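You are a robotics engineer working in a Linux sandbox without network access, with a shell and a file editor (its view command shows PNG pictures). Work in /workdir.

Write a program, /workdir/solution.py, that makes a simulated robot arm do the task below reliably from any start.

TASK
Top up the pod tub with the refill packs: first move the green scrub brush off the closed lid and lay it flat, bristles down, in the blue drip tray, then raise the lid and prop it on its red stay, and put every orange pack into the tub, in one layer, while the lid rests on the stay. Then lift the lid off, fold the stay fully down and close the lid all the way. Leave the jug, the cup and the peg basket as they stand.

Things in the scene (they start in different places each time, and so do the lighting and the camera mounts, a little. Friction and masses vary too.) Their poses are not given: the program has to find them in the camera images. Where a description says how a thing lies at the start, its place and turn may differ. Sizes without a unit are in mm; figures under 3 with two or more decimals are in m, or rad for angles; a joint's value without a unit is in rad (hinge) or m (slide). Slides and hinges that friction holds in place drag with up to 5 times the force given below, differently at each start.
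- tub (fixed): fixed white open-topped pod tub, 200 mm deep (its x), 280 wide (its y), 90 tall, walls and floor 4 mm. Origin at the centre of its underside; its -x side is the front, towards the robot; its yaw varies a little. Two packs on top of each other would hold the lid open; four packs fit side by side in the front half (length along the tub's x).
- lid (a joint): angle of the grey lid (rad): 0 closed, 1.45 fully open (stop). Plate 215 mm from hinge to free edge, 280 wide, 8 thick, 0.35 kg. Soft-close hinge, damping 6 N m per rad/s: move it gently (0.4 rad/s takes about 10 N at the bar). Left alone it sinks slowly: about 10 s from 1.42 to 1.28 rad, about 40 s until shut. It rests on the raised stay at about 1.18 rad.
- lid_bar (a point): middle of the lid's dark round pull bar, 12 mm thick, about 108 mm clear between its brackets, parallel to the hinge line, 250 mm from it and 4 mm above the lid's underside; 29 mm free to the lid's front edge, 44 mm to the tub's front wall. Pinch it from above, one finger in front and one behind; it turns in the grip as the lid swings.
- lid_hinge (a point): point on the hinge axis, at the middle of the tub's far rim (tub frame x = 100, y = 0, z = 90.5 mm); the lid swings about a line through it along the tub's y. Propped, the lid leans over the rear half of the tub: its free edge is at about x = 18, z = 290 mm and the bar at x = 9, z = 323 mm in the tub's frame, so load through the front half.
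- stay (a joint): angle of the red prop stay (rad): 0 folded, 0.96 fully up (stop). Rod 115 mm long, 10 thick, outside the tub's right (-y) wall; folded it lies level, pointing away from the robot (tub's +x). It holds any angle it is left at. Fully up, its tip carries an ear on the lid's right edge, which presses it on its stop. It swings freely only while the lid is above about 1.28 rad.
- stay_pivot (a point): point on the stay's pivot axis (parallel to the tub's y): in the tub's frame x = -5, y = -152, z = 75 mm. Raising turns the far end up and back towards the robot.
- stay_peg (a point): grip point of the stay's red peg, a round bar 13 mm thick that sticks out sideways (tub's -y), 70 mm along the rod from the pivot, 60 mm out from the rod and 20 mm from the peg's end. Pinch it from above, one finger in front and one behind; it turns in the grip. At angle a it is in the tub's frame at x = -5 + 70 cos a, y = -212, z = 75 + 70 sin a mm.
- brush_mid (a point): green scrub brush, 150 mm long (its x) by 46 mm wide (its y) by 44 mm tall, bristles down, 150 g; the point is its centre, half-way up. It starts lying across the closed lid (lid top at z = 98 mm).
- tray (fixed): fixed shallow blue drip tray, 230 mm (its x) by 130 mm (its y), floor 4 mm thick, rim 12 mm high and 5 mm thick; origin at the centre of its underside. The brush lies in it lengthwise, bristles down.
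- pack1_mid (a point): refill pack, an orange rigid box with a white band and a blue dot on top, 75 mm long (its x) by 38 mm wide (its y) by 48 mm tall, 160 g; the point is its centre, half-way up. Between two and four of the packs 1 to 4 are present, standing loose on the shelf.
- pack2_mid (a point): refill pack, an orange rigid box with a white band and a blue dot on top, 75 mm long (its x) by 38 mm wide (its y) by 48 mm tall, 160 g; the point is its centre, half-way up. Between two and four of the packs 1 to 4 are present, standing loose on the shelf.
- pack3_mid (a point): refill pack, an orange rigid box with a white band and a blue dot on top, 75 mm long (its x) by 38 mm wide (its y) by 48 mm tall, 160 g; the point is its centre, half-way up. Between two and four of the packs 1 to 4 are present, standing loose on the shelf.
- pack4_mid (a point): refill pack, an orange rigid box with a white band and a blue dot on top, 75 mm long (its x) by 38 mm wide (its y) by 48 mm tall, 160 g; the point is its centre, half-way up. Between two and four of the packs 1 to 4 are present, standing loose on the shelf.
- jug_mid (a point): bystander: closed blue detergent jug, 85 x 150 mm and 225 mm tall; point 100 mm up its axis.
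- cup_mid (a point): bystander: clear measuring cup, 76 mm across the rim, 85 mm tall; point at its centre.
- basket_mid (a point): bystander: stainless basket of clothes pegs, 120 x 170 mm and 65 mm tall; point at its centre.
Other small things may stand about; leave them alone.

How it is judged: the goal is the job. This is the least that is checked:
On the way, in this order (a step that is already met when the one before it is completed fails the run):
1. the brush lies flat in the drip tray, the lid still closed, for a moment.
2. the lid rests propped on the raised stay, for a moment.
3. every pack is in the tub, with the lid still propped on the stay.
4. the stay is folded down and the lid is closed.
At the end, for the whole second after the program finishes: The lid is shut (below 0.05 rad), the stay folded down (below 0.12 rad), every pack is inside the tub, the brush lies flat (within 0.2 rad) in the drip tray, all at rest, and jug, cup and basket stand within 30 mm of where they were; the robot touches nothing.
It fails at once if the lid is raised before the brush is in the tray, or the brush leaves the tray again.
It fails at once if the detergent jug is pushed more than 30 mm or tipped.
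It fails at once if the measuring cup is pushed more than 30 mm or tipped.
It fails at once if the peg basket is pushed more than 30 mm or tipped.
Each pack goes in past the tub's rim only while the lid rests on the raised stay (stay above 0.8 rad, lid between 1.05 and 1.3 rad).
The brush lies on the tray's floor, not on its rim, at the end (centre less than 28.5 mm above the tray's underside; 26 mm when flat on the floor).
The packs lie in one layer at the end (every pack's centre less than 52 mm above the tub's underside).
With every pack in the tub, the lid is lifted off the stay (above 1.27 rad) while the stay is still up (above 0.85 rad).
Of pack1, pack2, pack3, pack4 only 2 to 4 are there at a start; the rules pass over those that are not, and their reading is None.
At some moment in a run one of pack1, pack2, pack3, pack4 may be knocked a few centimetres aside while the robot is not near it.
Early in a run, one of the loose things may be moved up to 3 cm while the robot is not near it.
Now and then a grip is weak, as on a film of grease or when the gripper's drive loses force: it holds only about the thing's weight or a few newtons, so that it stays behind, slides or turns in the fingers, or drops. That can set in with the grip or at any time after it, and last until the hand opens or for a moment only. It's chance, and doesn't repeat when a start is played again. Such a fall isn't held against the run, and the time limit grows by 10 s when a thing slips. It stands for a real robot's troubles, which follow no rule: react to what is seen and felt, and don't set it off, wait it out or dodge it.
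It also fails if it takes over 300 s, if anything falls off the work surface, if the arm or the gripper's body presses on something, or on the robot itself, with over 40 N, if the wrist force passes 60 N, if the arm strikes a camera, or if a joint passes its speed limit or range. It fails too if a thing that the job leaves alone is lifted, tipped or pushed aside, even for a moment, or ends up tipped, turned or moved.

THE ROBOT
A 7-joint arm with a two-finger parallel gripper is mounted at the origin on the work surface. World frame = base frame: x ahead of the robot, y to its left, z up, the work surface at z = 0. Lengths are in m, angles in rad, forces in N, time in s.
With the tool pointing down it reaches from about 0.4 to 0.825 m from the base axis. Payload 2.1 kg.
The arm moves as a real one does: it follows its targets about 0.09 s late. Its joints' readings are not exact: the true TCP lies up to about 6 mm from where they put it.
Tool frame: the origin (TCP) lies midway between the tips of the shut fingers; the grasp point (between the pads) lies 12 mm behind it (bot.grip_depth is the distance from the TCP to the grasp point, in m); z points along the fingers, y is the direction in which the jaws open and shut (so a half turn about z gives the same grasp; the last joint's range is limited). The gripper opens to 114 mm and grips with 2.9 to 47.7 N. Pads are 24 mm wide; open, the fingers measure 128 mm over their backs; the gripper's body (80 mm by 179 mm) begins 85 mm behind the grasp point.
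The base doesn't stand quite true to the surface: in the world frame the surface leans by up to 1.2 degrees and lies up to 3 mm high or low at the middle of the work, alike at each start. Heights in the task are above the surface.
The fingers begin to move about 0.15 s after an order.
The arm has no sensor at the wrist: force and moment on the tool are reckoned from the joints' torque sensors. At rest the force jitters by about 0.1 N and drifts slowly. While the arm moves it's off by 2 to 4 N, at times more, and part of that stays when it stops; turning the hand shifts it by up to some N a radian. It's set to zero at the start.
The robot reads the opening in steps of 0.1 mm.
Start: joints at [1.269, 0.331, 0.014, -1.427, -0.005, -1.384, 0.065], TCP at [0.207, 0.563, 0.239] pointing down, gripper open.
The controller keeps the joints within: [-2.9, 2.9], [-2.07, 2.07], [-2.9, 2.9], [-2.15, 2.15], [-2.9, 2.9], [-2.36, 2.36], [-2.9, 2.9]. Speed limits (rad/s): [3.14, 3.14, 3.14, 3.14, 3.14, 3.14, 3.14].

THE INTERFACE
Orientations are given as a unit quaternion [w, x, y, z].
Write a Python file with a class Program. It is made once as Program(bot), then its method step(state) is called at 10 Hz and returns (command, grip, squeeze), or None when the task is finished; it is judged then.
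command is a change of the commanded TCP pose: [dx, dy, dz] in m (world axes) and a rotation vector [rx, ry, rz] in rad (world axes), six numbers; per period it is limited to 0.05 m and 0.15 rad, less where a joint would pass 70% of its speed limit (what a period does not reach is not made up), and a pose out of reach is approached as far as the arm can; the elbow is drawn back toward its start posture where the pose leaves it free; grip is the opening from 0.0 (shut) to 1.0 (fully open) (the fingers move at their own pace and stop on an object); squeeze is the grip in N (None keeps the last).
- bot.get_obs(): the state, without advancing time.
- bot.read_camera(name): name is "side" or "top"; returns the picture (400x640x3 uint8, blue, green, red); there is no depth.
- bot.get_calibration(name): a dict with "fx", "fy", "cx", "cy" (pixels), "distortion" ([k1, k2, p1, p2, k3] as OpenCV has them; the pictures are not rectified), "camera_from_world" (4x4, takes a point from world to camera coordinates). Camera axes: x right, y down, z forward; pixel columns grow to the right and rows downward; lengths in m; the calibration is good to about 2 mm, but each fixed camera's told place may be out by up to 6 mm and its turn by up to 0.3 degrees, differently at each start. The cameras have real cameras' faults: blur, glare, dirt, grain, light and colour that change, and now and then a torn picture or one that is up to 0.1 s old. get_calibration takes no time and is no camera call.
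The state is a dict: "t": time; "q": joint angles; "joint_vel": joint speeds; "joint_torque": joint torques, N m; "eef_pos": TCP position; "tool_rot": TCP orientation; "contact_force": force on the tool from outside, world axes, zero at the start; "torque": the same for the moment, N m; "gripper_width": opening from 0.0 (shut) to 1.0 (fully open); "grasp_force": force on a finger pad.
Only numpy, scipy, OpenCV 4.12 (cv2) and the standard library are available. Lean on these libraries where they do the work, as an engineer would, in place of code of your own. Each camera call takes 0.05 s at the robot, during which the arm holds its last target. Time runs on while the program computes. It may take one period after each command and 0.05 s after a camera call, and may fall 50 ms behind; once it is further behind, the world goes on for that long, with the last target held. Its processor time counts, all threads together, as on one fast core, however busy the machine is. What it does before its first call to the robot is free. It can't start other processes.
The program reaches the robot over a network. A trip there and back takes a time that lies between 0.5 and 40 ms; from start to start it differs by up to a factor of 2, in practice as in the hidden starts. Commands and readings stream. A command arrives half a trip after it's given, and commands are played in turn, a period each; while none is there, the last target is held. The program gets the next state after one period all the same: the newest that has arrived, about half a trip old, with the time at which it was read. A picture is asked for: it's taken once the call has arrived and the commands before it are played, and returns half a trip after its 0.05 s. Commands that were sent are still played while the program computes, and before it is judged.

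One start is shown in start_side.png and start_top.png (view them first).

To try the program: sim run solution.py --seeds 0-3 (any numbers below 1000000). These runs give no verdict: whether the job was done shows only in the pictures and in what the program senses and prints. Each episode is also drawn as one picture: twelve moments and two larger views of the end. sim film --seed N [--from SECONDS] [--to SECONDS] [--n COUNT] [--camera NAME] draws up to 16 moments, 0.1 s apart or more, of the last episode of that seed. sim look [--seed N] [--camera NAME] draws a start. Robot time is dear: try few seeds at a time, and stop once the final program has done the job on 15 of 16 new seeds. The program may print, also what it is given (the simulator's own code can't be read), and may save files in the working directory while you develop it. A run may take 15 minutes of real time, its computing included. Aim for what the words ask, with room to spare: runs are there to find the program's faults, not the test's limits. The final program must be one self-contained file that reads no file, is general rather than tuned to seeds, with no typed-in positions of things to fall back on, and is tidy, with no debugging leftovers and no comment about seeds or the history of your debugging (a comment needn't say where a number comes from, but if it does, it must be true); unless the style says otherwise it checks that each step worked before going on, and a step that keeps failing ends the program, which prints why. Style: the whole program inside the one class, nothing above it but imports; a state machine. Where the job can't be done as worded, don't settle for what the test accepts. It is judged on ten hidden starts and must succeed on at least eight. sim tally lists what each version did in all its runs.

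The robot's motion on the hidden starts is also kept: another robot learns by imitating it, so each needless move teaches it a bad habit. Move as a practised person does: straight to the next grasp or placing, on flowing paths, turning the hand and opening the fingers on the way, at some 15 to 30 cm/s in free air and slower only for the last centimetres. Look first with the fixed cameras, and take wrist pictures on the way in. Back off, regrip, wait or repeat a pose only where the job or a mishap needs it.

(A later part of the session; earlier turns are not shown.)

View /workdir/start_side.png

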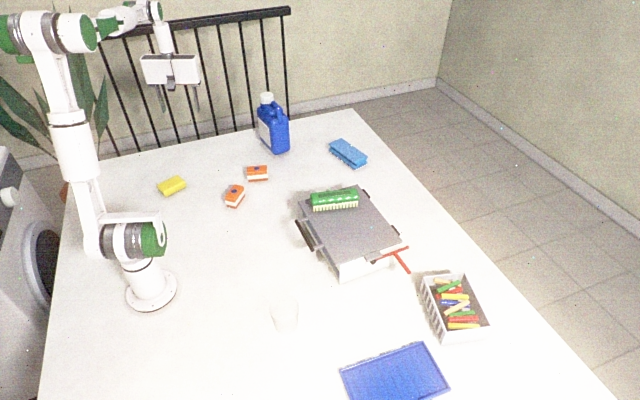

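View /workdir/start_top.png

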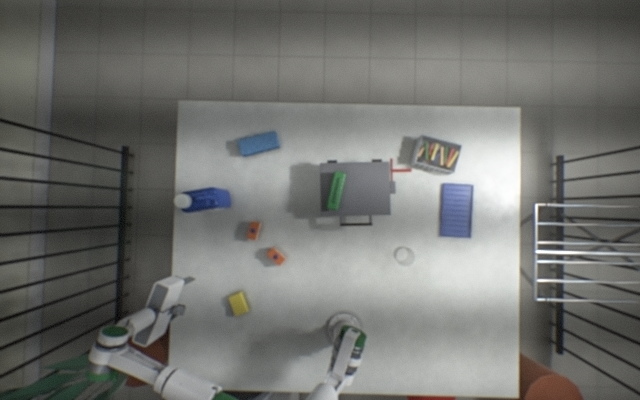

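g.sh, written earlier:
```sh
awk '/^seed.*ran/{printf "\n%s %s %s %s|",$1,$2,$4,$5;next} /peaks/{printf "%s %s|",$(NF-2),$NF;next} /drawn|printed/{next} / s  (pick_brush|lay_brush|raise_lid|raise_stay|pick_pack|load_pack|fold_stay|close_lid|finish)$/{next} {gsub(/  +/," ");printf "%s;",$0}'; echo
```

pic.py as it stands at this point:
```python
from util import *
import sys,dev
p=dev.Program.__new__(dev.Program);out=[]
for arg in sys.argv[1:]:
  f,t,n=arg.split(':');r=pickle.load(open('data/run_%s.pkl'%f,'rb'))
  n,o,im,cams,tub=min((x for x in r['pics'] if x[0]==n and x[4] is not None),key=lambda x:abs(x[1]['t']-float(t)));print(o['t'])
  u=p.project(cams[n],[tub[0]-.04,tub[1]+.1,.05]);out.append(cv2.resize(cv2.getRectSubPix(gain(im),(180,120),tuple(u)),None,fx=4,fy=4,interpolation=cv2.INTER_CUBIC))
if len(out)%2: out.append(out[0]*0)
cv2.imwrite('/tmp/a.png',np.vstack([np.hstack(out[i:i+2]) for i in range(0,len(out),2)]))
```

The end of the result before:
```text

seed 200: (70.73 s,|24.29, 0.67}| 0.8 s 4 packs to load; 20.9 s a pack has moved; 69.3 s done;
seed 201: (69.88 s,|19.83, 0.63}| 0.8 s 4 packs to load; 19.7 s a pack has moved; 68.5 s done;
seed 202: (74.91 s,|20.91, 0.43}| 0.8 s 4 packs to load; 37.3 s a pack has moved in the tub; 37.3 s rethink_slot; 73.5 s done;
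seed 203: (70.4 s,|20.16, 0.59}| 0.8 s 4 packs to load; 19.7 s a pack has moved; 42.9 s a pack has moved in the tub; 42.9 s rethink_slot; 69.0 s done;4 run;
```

```bash
cd /workdir; cat > mont.py <<'E'
import cv2,glob,os,sys,numpy as np
rows=[]
for s in sys.argv[1:]:
    im=cv2.imread(sorted(glob.glob('pics/film_*_%s.png'%s),key=os.path.getmtime)[-1])
    T=lambda k:im[k//4*225:(k//4+1)*225,k%4*300:(k%4+1)*300]
    z=lambda a:cv2.resize(a,(440,400),interpolation=cv2.INTER_CUBIC)
    d=np.clip(cv2.absdiff(cv2.blur(T(0),(2,2)),cv2.blur(T(11),(2,2)))*4,0,255)
    r=np.hstack([z(T(9)[70:170,115:225]),z(im[790:1050,130:490]),z(im[790:1125,760:1150]),z(d[40:225,70:275])])
    cv2.putText(r,s,(5,25),0,.9,(0,255,255),2);rows.append(r)
cv2.imwrite('/tmp/a.png',np.vstack(rows))
E
python3 mont.py 200 201 202 203
```

View /tmp/a.png

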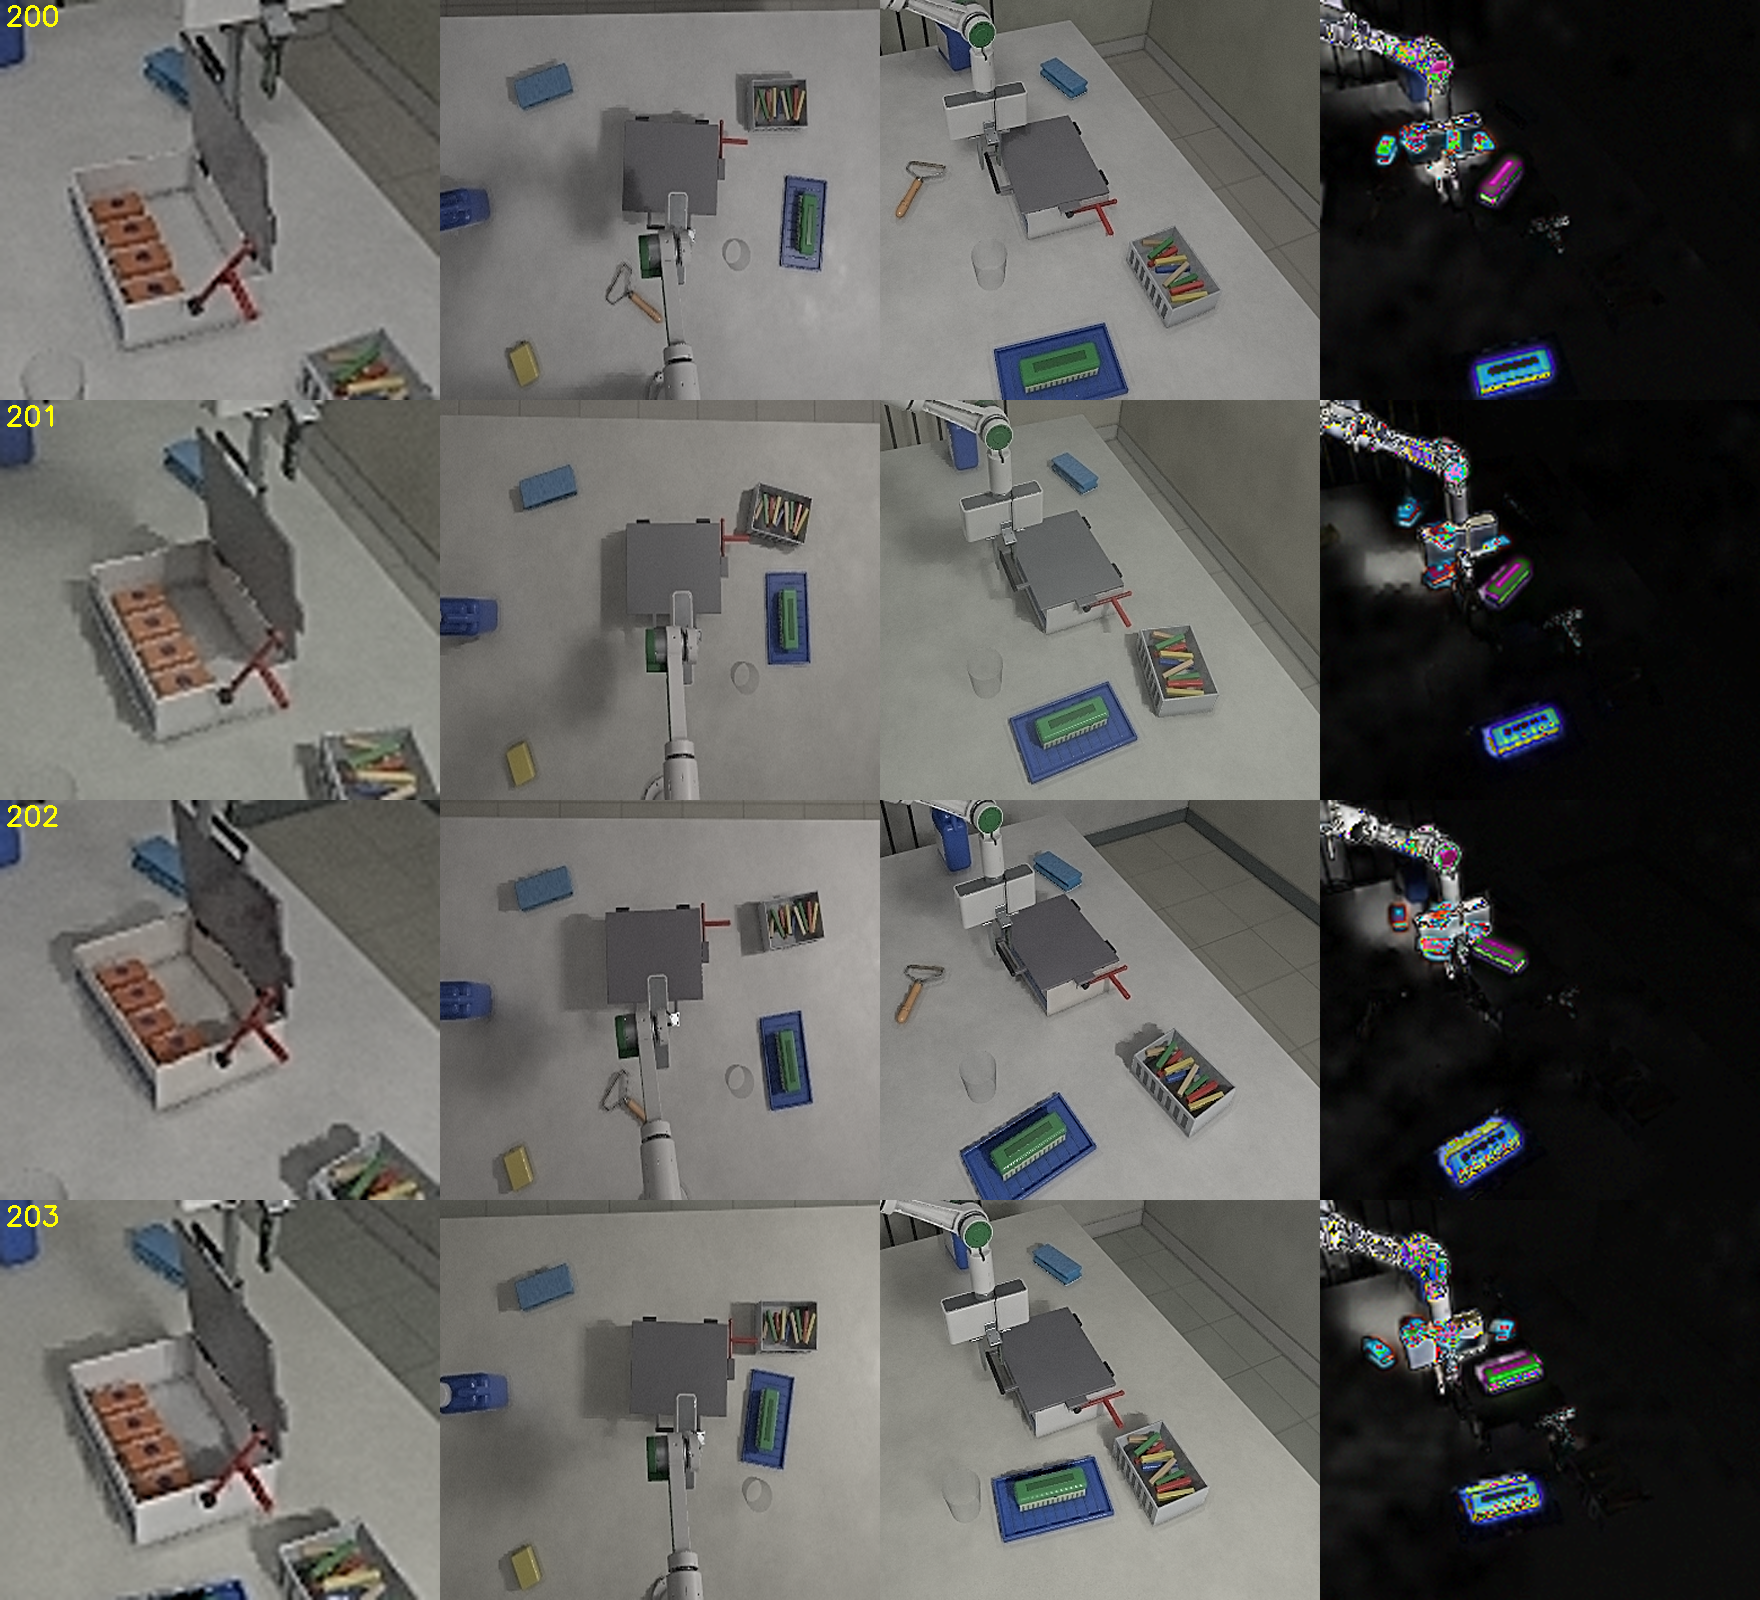

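```bash
cd /workdir; sim run solution.py --seeds 204-209 | sh g.sh; python3 mont.py 204 205 206 207 208 209; python3 -c "
import cv2;a=cv2.imread('/tmp/a.png');cv2.imwrite('/tmp/a.png',cv2.resize(a,None,fx=.8,fy=.8,interpolation=cv2.INTER_AREA))"
```

View /tmp/a.png

```text

seed 204: (71.73 s,|21.37, 0.63}| 0.8 s 4 packs to load; 31.6 s a pack has moved; 70.3 s done;
seed 205: (56.08 s,|21.67, 0.43}| 0.6 s 2 packs to load; 20.0 s a pack has moved; 54.7 s done;
seed 206: (73.33 s,|24.67, 0.65}| 0.8 s 4 packs to load; 38.4 s a pack has moved; 46.1 s seek_packs; 48.5 s 3 in the tub, 1 outside; 71.9 s done;
seed 207: (63.09 s,|19.63, 0.54}| 0.7 s 3 packs to load; 61.7 s done;
seed 208: (69.83 s,|22.36, 0.62}| 0.8 s 4 packs to load; 43.1 s a pack has moved in the tub; 43.1 s rethink_slot; 68.5 s done;
seed 209: (85.56 s,|21.9, 0.72}| 0.7 s 4 packs to load; 20.6 s a pack has moved; 29.6 s a pack slipped from the fingers; 31.8 s missed a pack; 32.2 s seek_packs; 35.8 s 0 in the tub, 4 outside; 55.9 s a pack slipped from the fingers; 84.2 s done;6 run;
```

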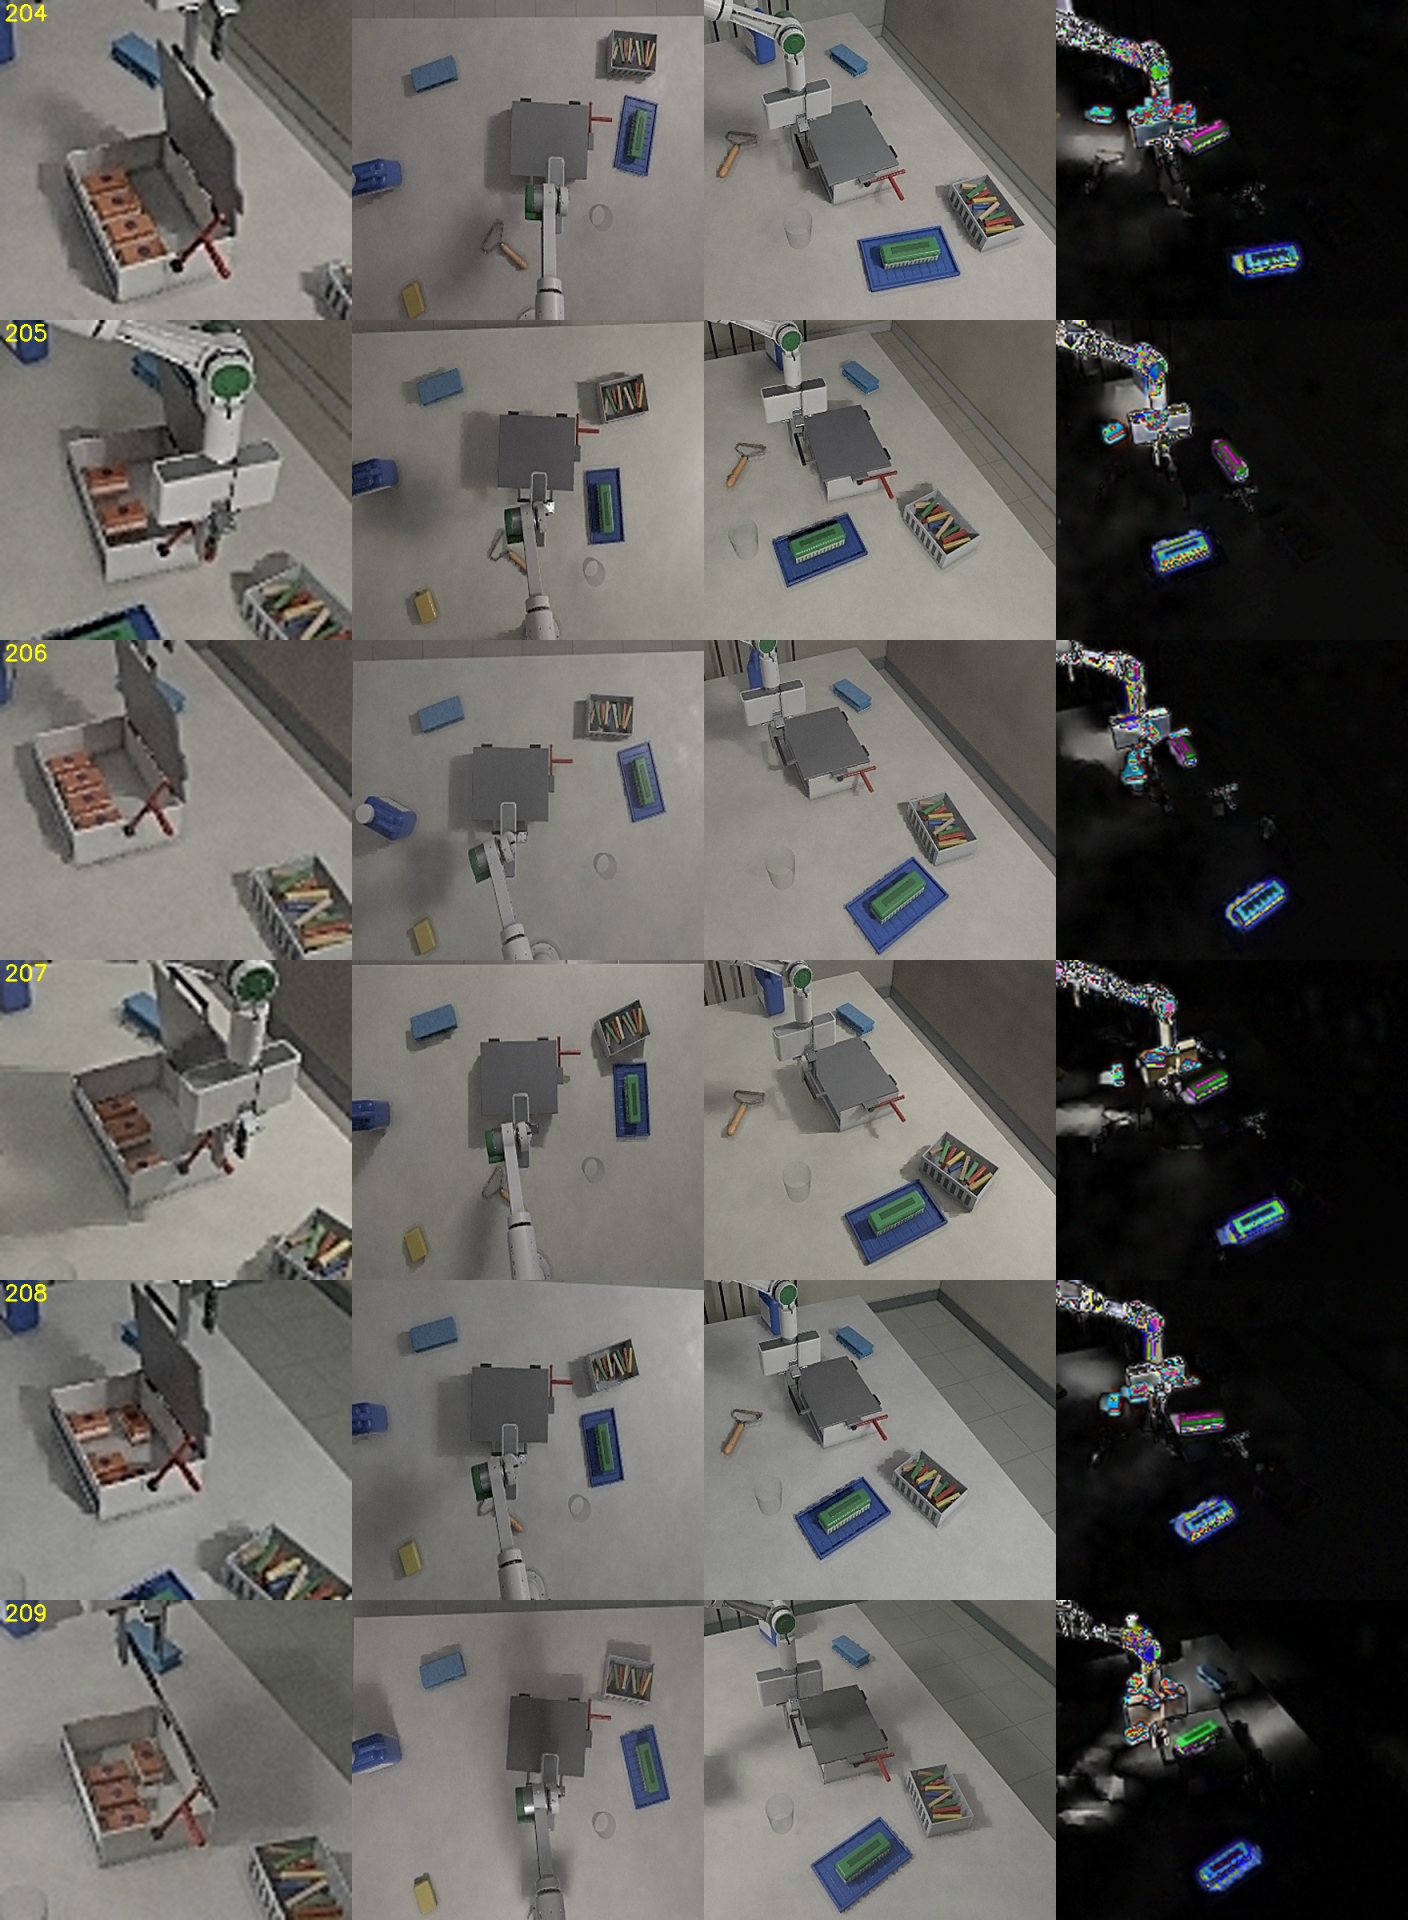

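```bash
cd /workdir; sim film --seed 209 --from 28.8 --to 32.1 --n 12; python3 -c "
import cv2,glob,os,numpy as np
n=sorted(glob.glob('pics/part*'),key=os.path.getmtime)[-1]
im=cv2.imread(n);h,w=225,300
t=[cv2.resize(im[i*h:(i+1)*h,j*w:(j+1)*w][45:125,80:170],(300,270),interpolation=cv2.INTER_CUBIC) for i in range(3) for j in range(4)]
im=cv2.imread(glob.glob('pics/film_*_206.png')[0])
u=[cv2.resize(im[i*h:(i+1)*h,j*w:(j+1)*w][120:192,160:240],(300,270),interpolation=cv2.INTER_CUBIC) for i in range(3) for j in range(4)]
cv2.imwrite('/tmp/a.png',np.vstack([np.hstack(x) for x in(t[:6],t[6:],u[:6],u[6:])]))"
```

View /tmp/a.png

```text
picture: /workdir/pics/part_6_209.png
```

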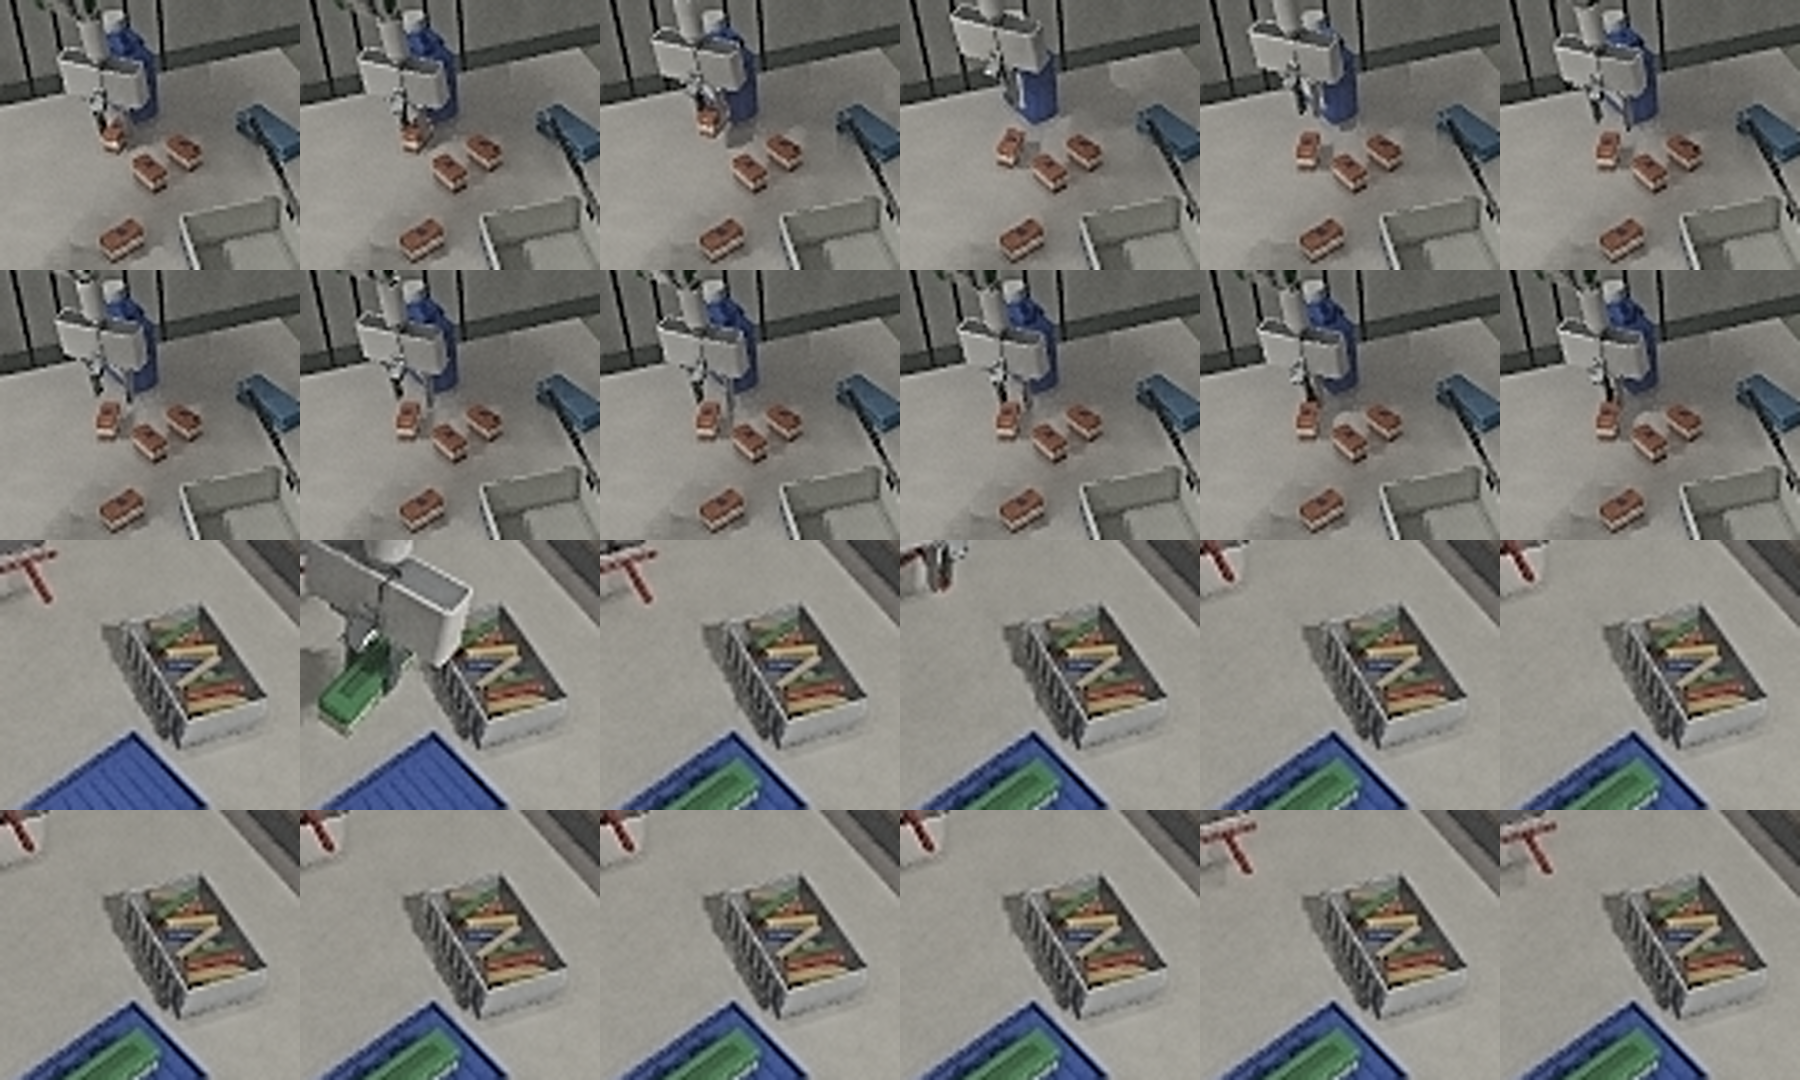

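```bash
cd /workdir && md5sum solution.py && grep -n -i "dbg\|trace\|seed\|open(" solution.py; sim run solution.py --seeds 210-215 | sh g.sh; python3 mont.py 210 211 212 213 214 215 && python3 -c "
import cv2
a=cv2.imread('/tmp/a.png');print(a.shape);cv2.imwrite('/tmp/a.png',cv2.resize(a,None,fx=.8,fy=.8,interpolation=cv2.INTER_AREA))"
```

```text
da0a57ceb92adf21ca3442c09ec01a73  solution.py

seed 210: (68.28 s,|20.66, 0.5}| 0.7 s 3 packs to load; 45.3 s a pack has moved in the tub; 45.3 s rethink_slot; 66.9 s done;
seed 211: (66.84 s,|24.26, 0.32}| 0.8 s 3 packs to load; 36.3 s a pack has moved in the tub; 36.3 s rethink_slot; 65.5 s done;
seed 212: (71.86 s,|21.44, 0.66}| 0.8 s 4 packs to load; 20.2 s a pack has moved; 70.5 s done;
seed 213: (70.52 s,|23.18, 0.45}| 0.8 s 4 packs to load; 20.8 s a pack has moved; 69.1 s done;
seed 214: (57.26 s,|23.22, 0.55}| 0.7 s 2 packs to load; 31.9 s a pack has moved; 55.9 s done;
seed 215: (63.8 s,|21.92, 0.45}| 0.7 s 3 packs to load; 62.4 s done;6 run;
(2400, 1760, 3)
```

View /tmp/a.png

```bash
cd /workdir && sim tally | tail -40; ls
```

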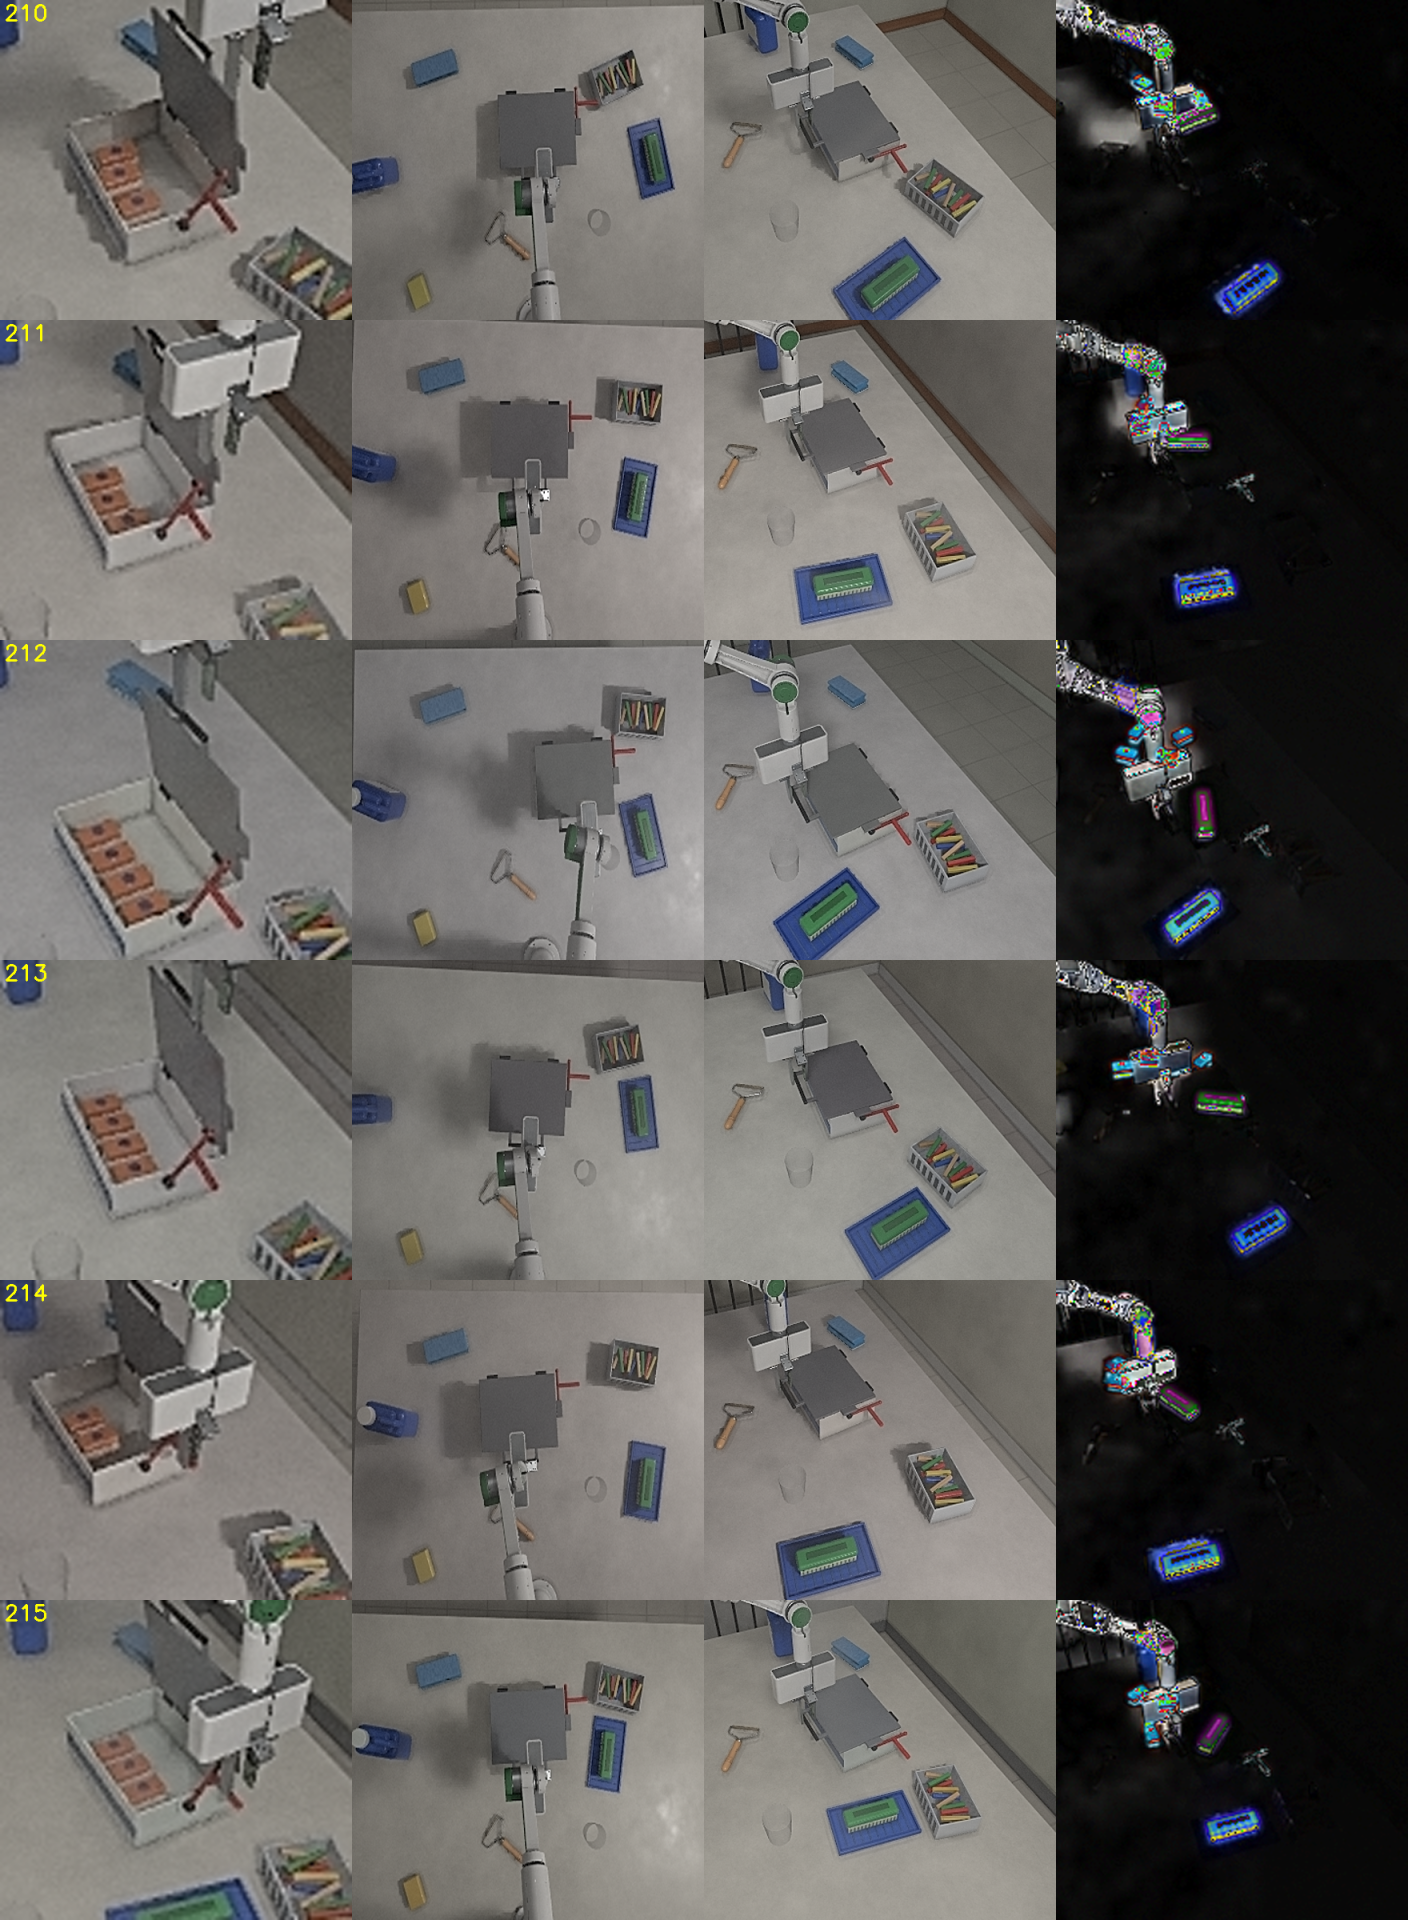

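```text
versions 1-2: 44 runs
version 3, dev.py: 1 runs, on seeds 3; peak wrist force 16 N, highest fall 0 mm, largest shift of a thing to be left alone 0 mm
version 4, dev.py: 2 runs, on seeds 4-5; peak wrist force 15 N, highest fall 0 mm, largest shift of a thing to be left alone 0 mm
version 5, dev.py: 4 runs, on seeds 7-10; peak wrist force 26 N, highest fall 11 mm, largest shift of a thing to be left alone 9 mm
version 6, fa.py: 1 runs, on seeds 0; peak wrist force 27 N, highest fall 32 mm, largest shift of a thing to be left alone 0 mm
version 7, fb.py: 1 runs, on seeds 2; peak wrist force 26 N, highest fall 96 mm, largest shift of a thing to be left alone 0 mm
version 8, fa.py: 1 runs, on seeds 6; peak wrist force 4 N, highest fall 36 mm, largest shift of a thing to be left alone 0 mm
version 9, fa.py: 1 runs, on seeds 6; peak wrist force 4 N, highest fall 26 mm, largest shift of a thing to be left alone 0 mm
version 10, fa.py: 1 runs, on seeds 6; peak wrist force 4 N, highest fall 0 mm, largest shift of a thing to be left alone 0 mm
version 11, fa.py: 1 runs, on seeds 6; peak wrist force 42 N, highest fall 1 mm, largest shift of a thing to be left alone 0 mm
version 12, fa.py: 1 runs, on seeds 121; peak wrist force 21 N, highest fall 22 mm, largest shift of a thing to be left alone 0 mm
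version 13, dev.py: 1 runs, on seeds 106; peak wrist force 21 N, highest fall 0 mm, largest shift of a thing to be left alone 0 mm
version 14, solution.py as it stands: 16 runs, on seeds 200-215; peak wrist force 25 N, highest fall 20 mm, largest shift of a thing to be left alone 0 mm
build.sh
capture.py
data
dev.py
ed.py
f.sh
fa.py
fb.py
g.sh
kin.py
mk.sh
mont.py
p_dbg.py
p_head.py
p_init.py
p_states.py
p_vis.py
pic.py
pics
probe.py
show.py
solution.py
start_side.png
start_top.png
tplan.py
tsurv.py
tvis.py
util.py
```

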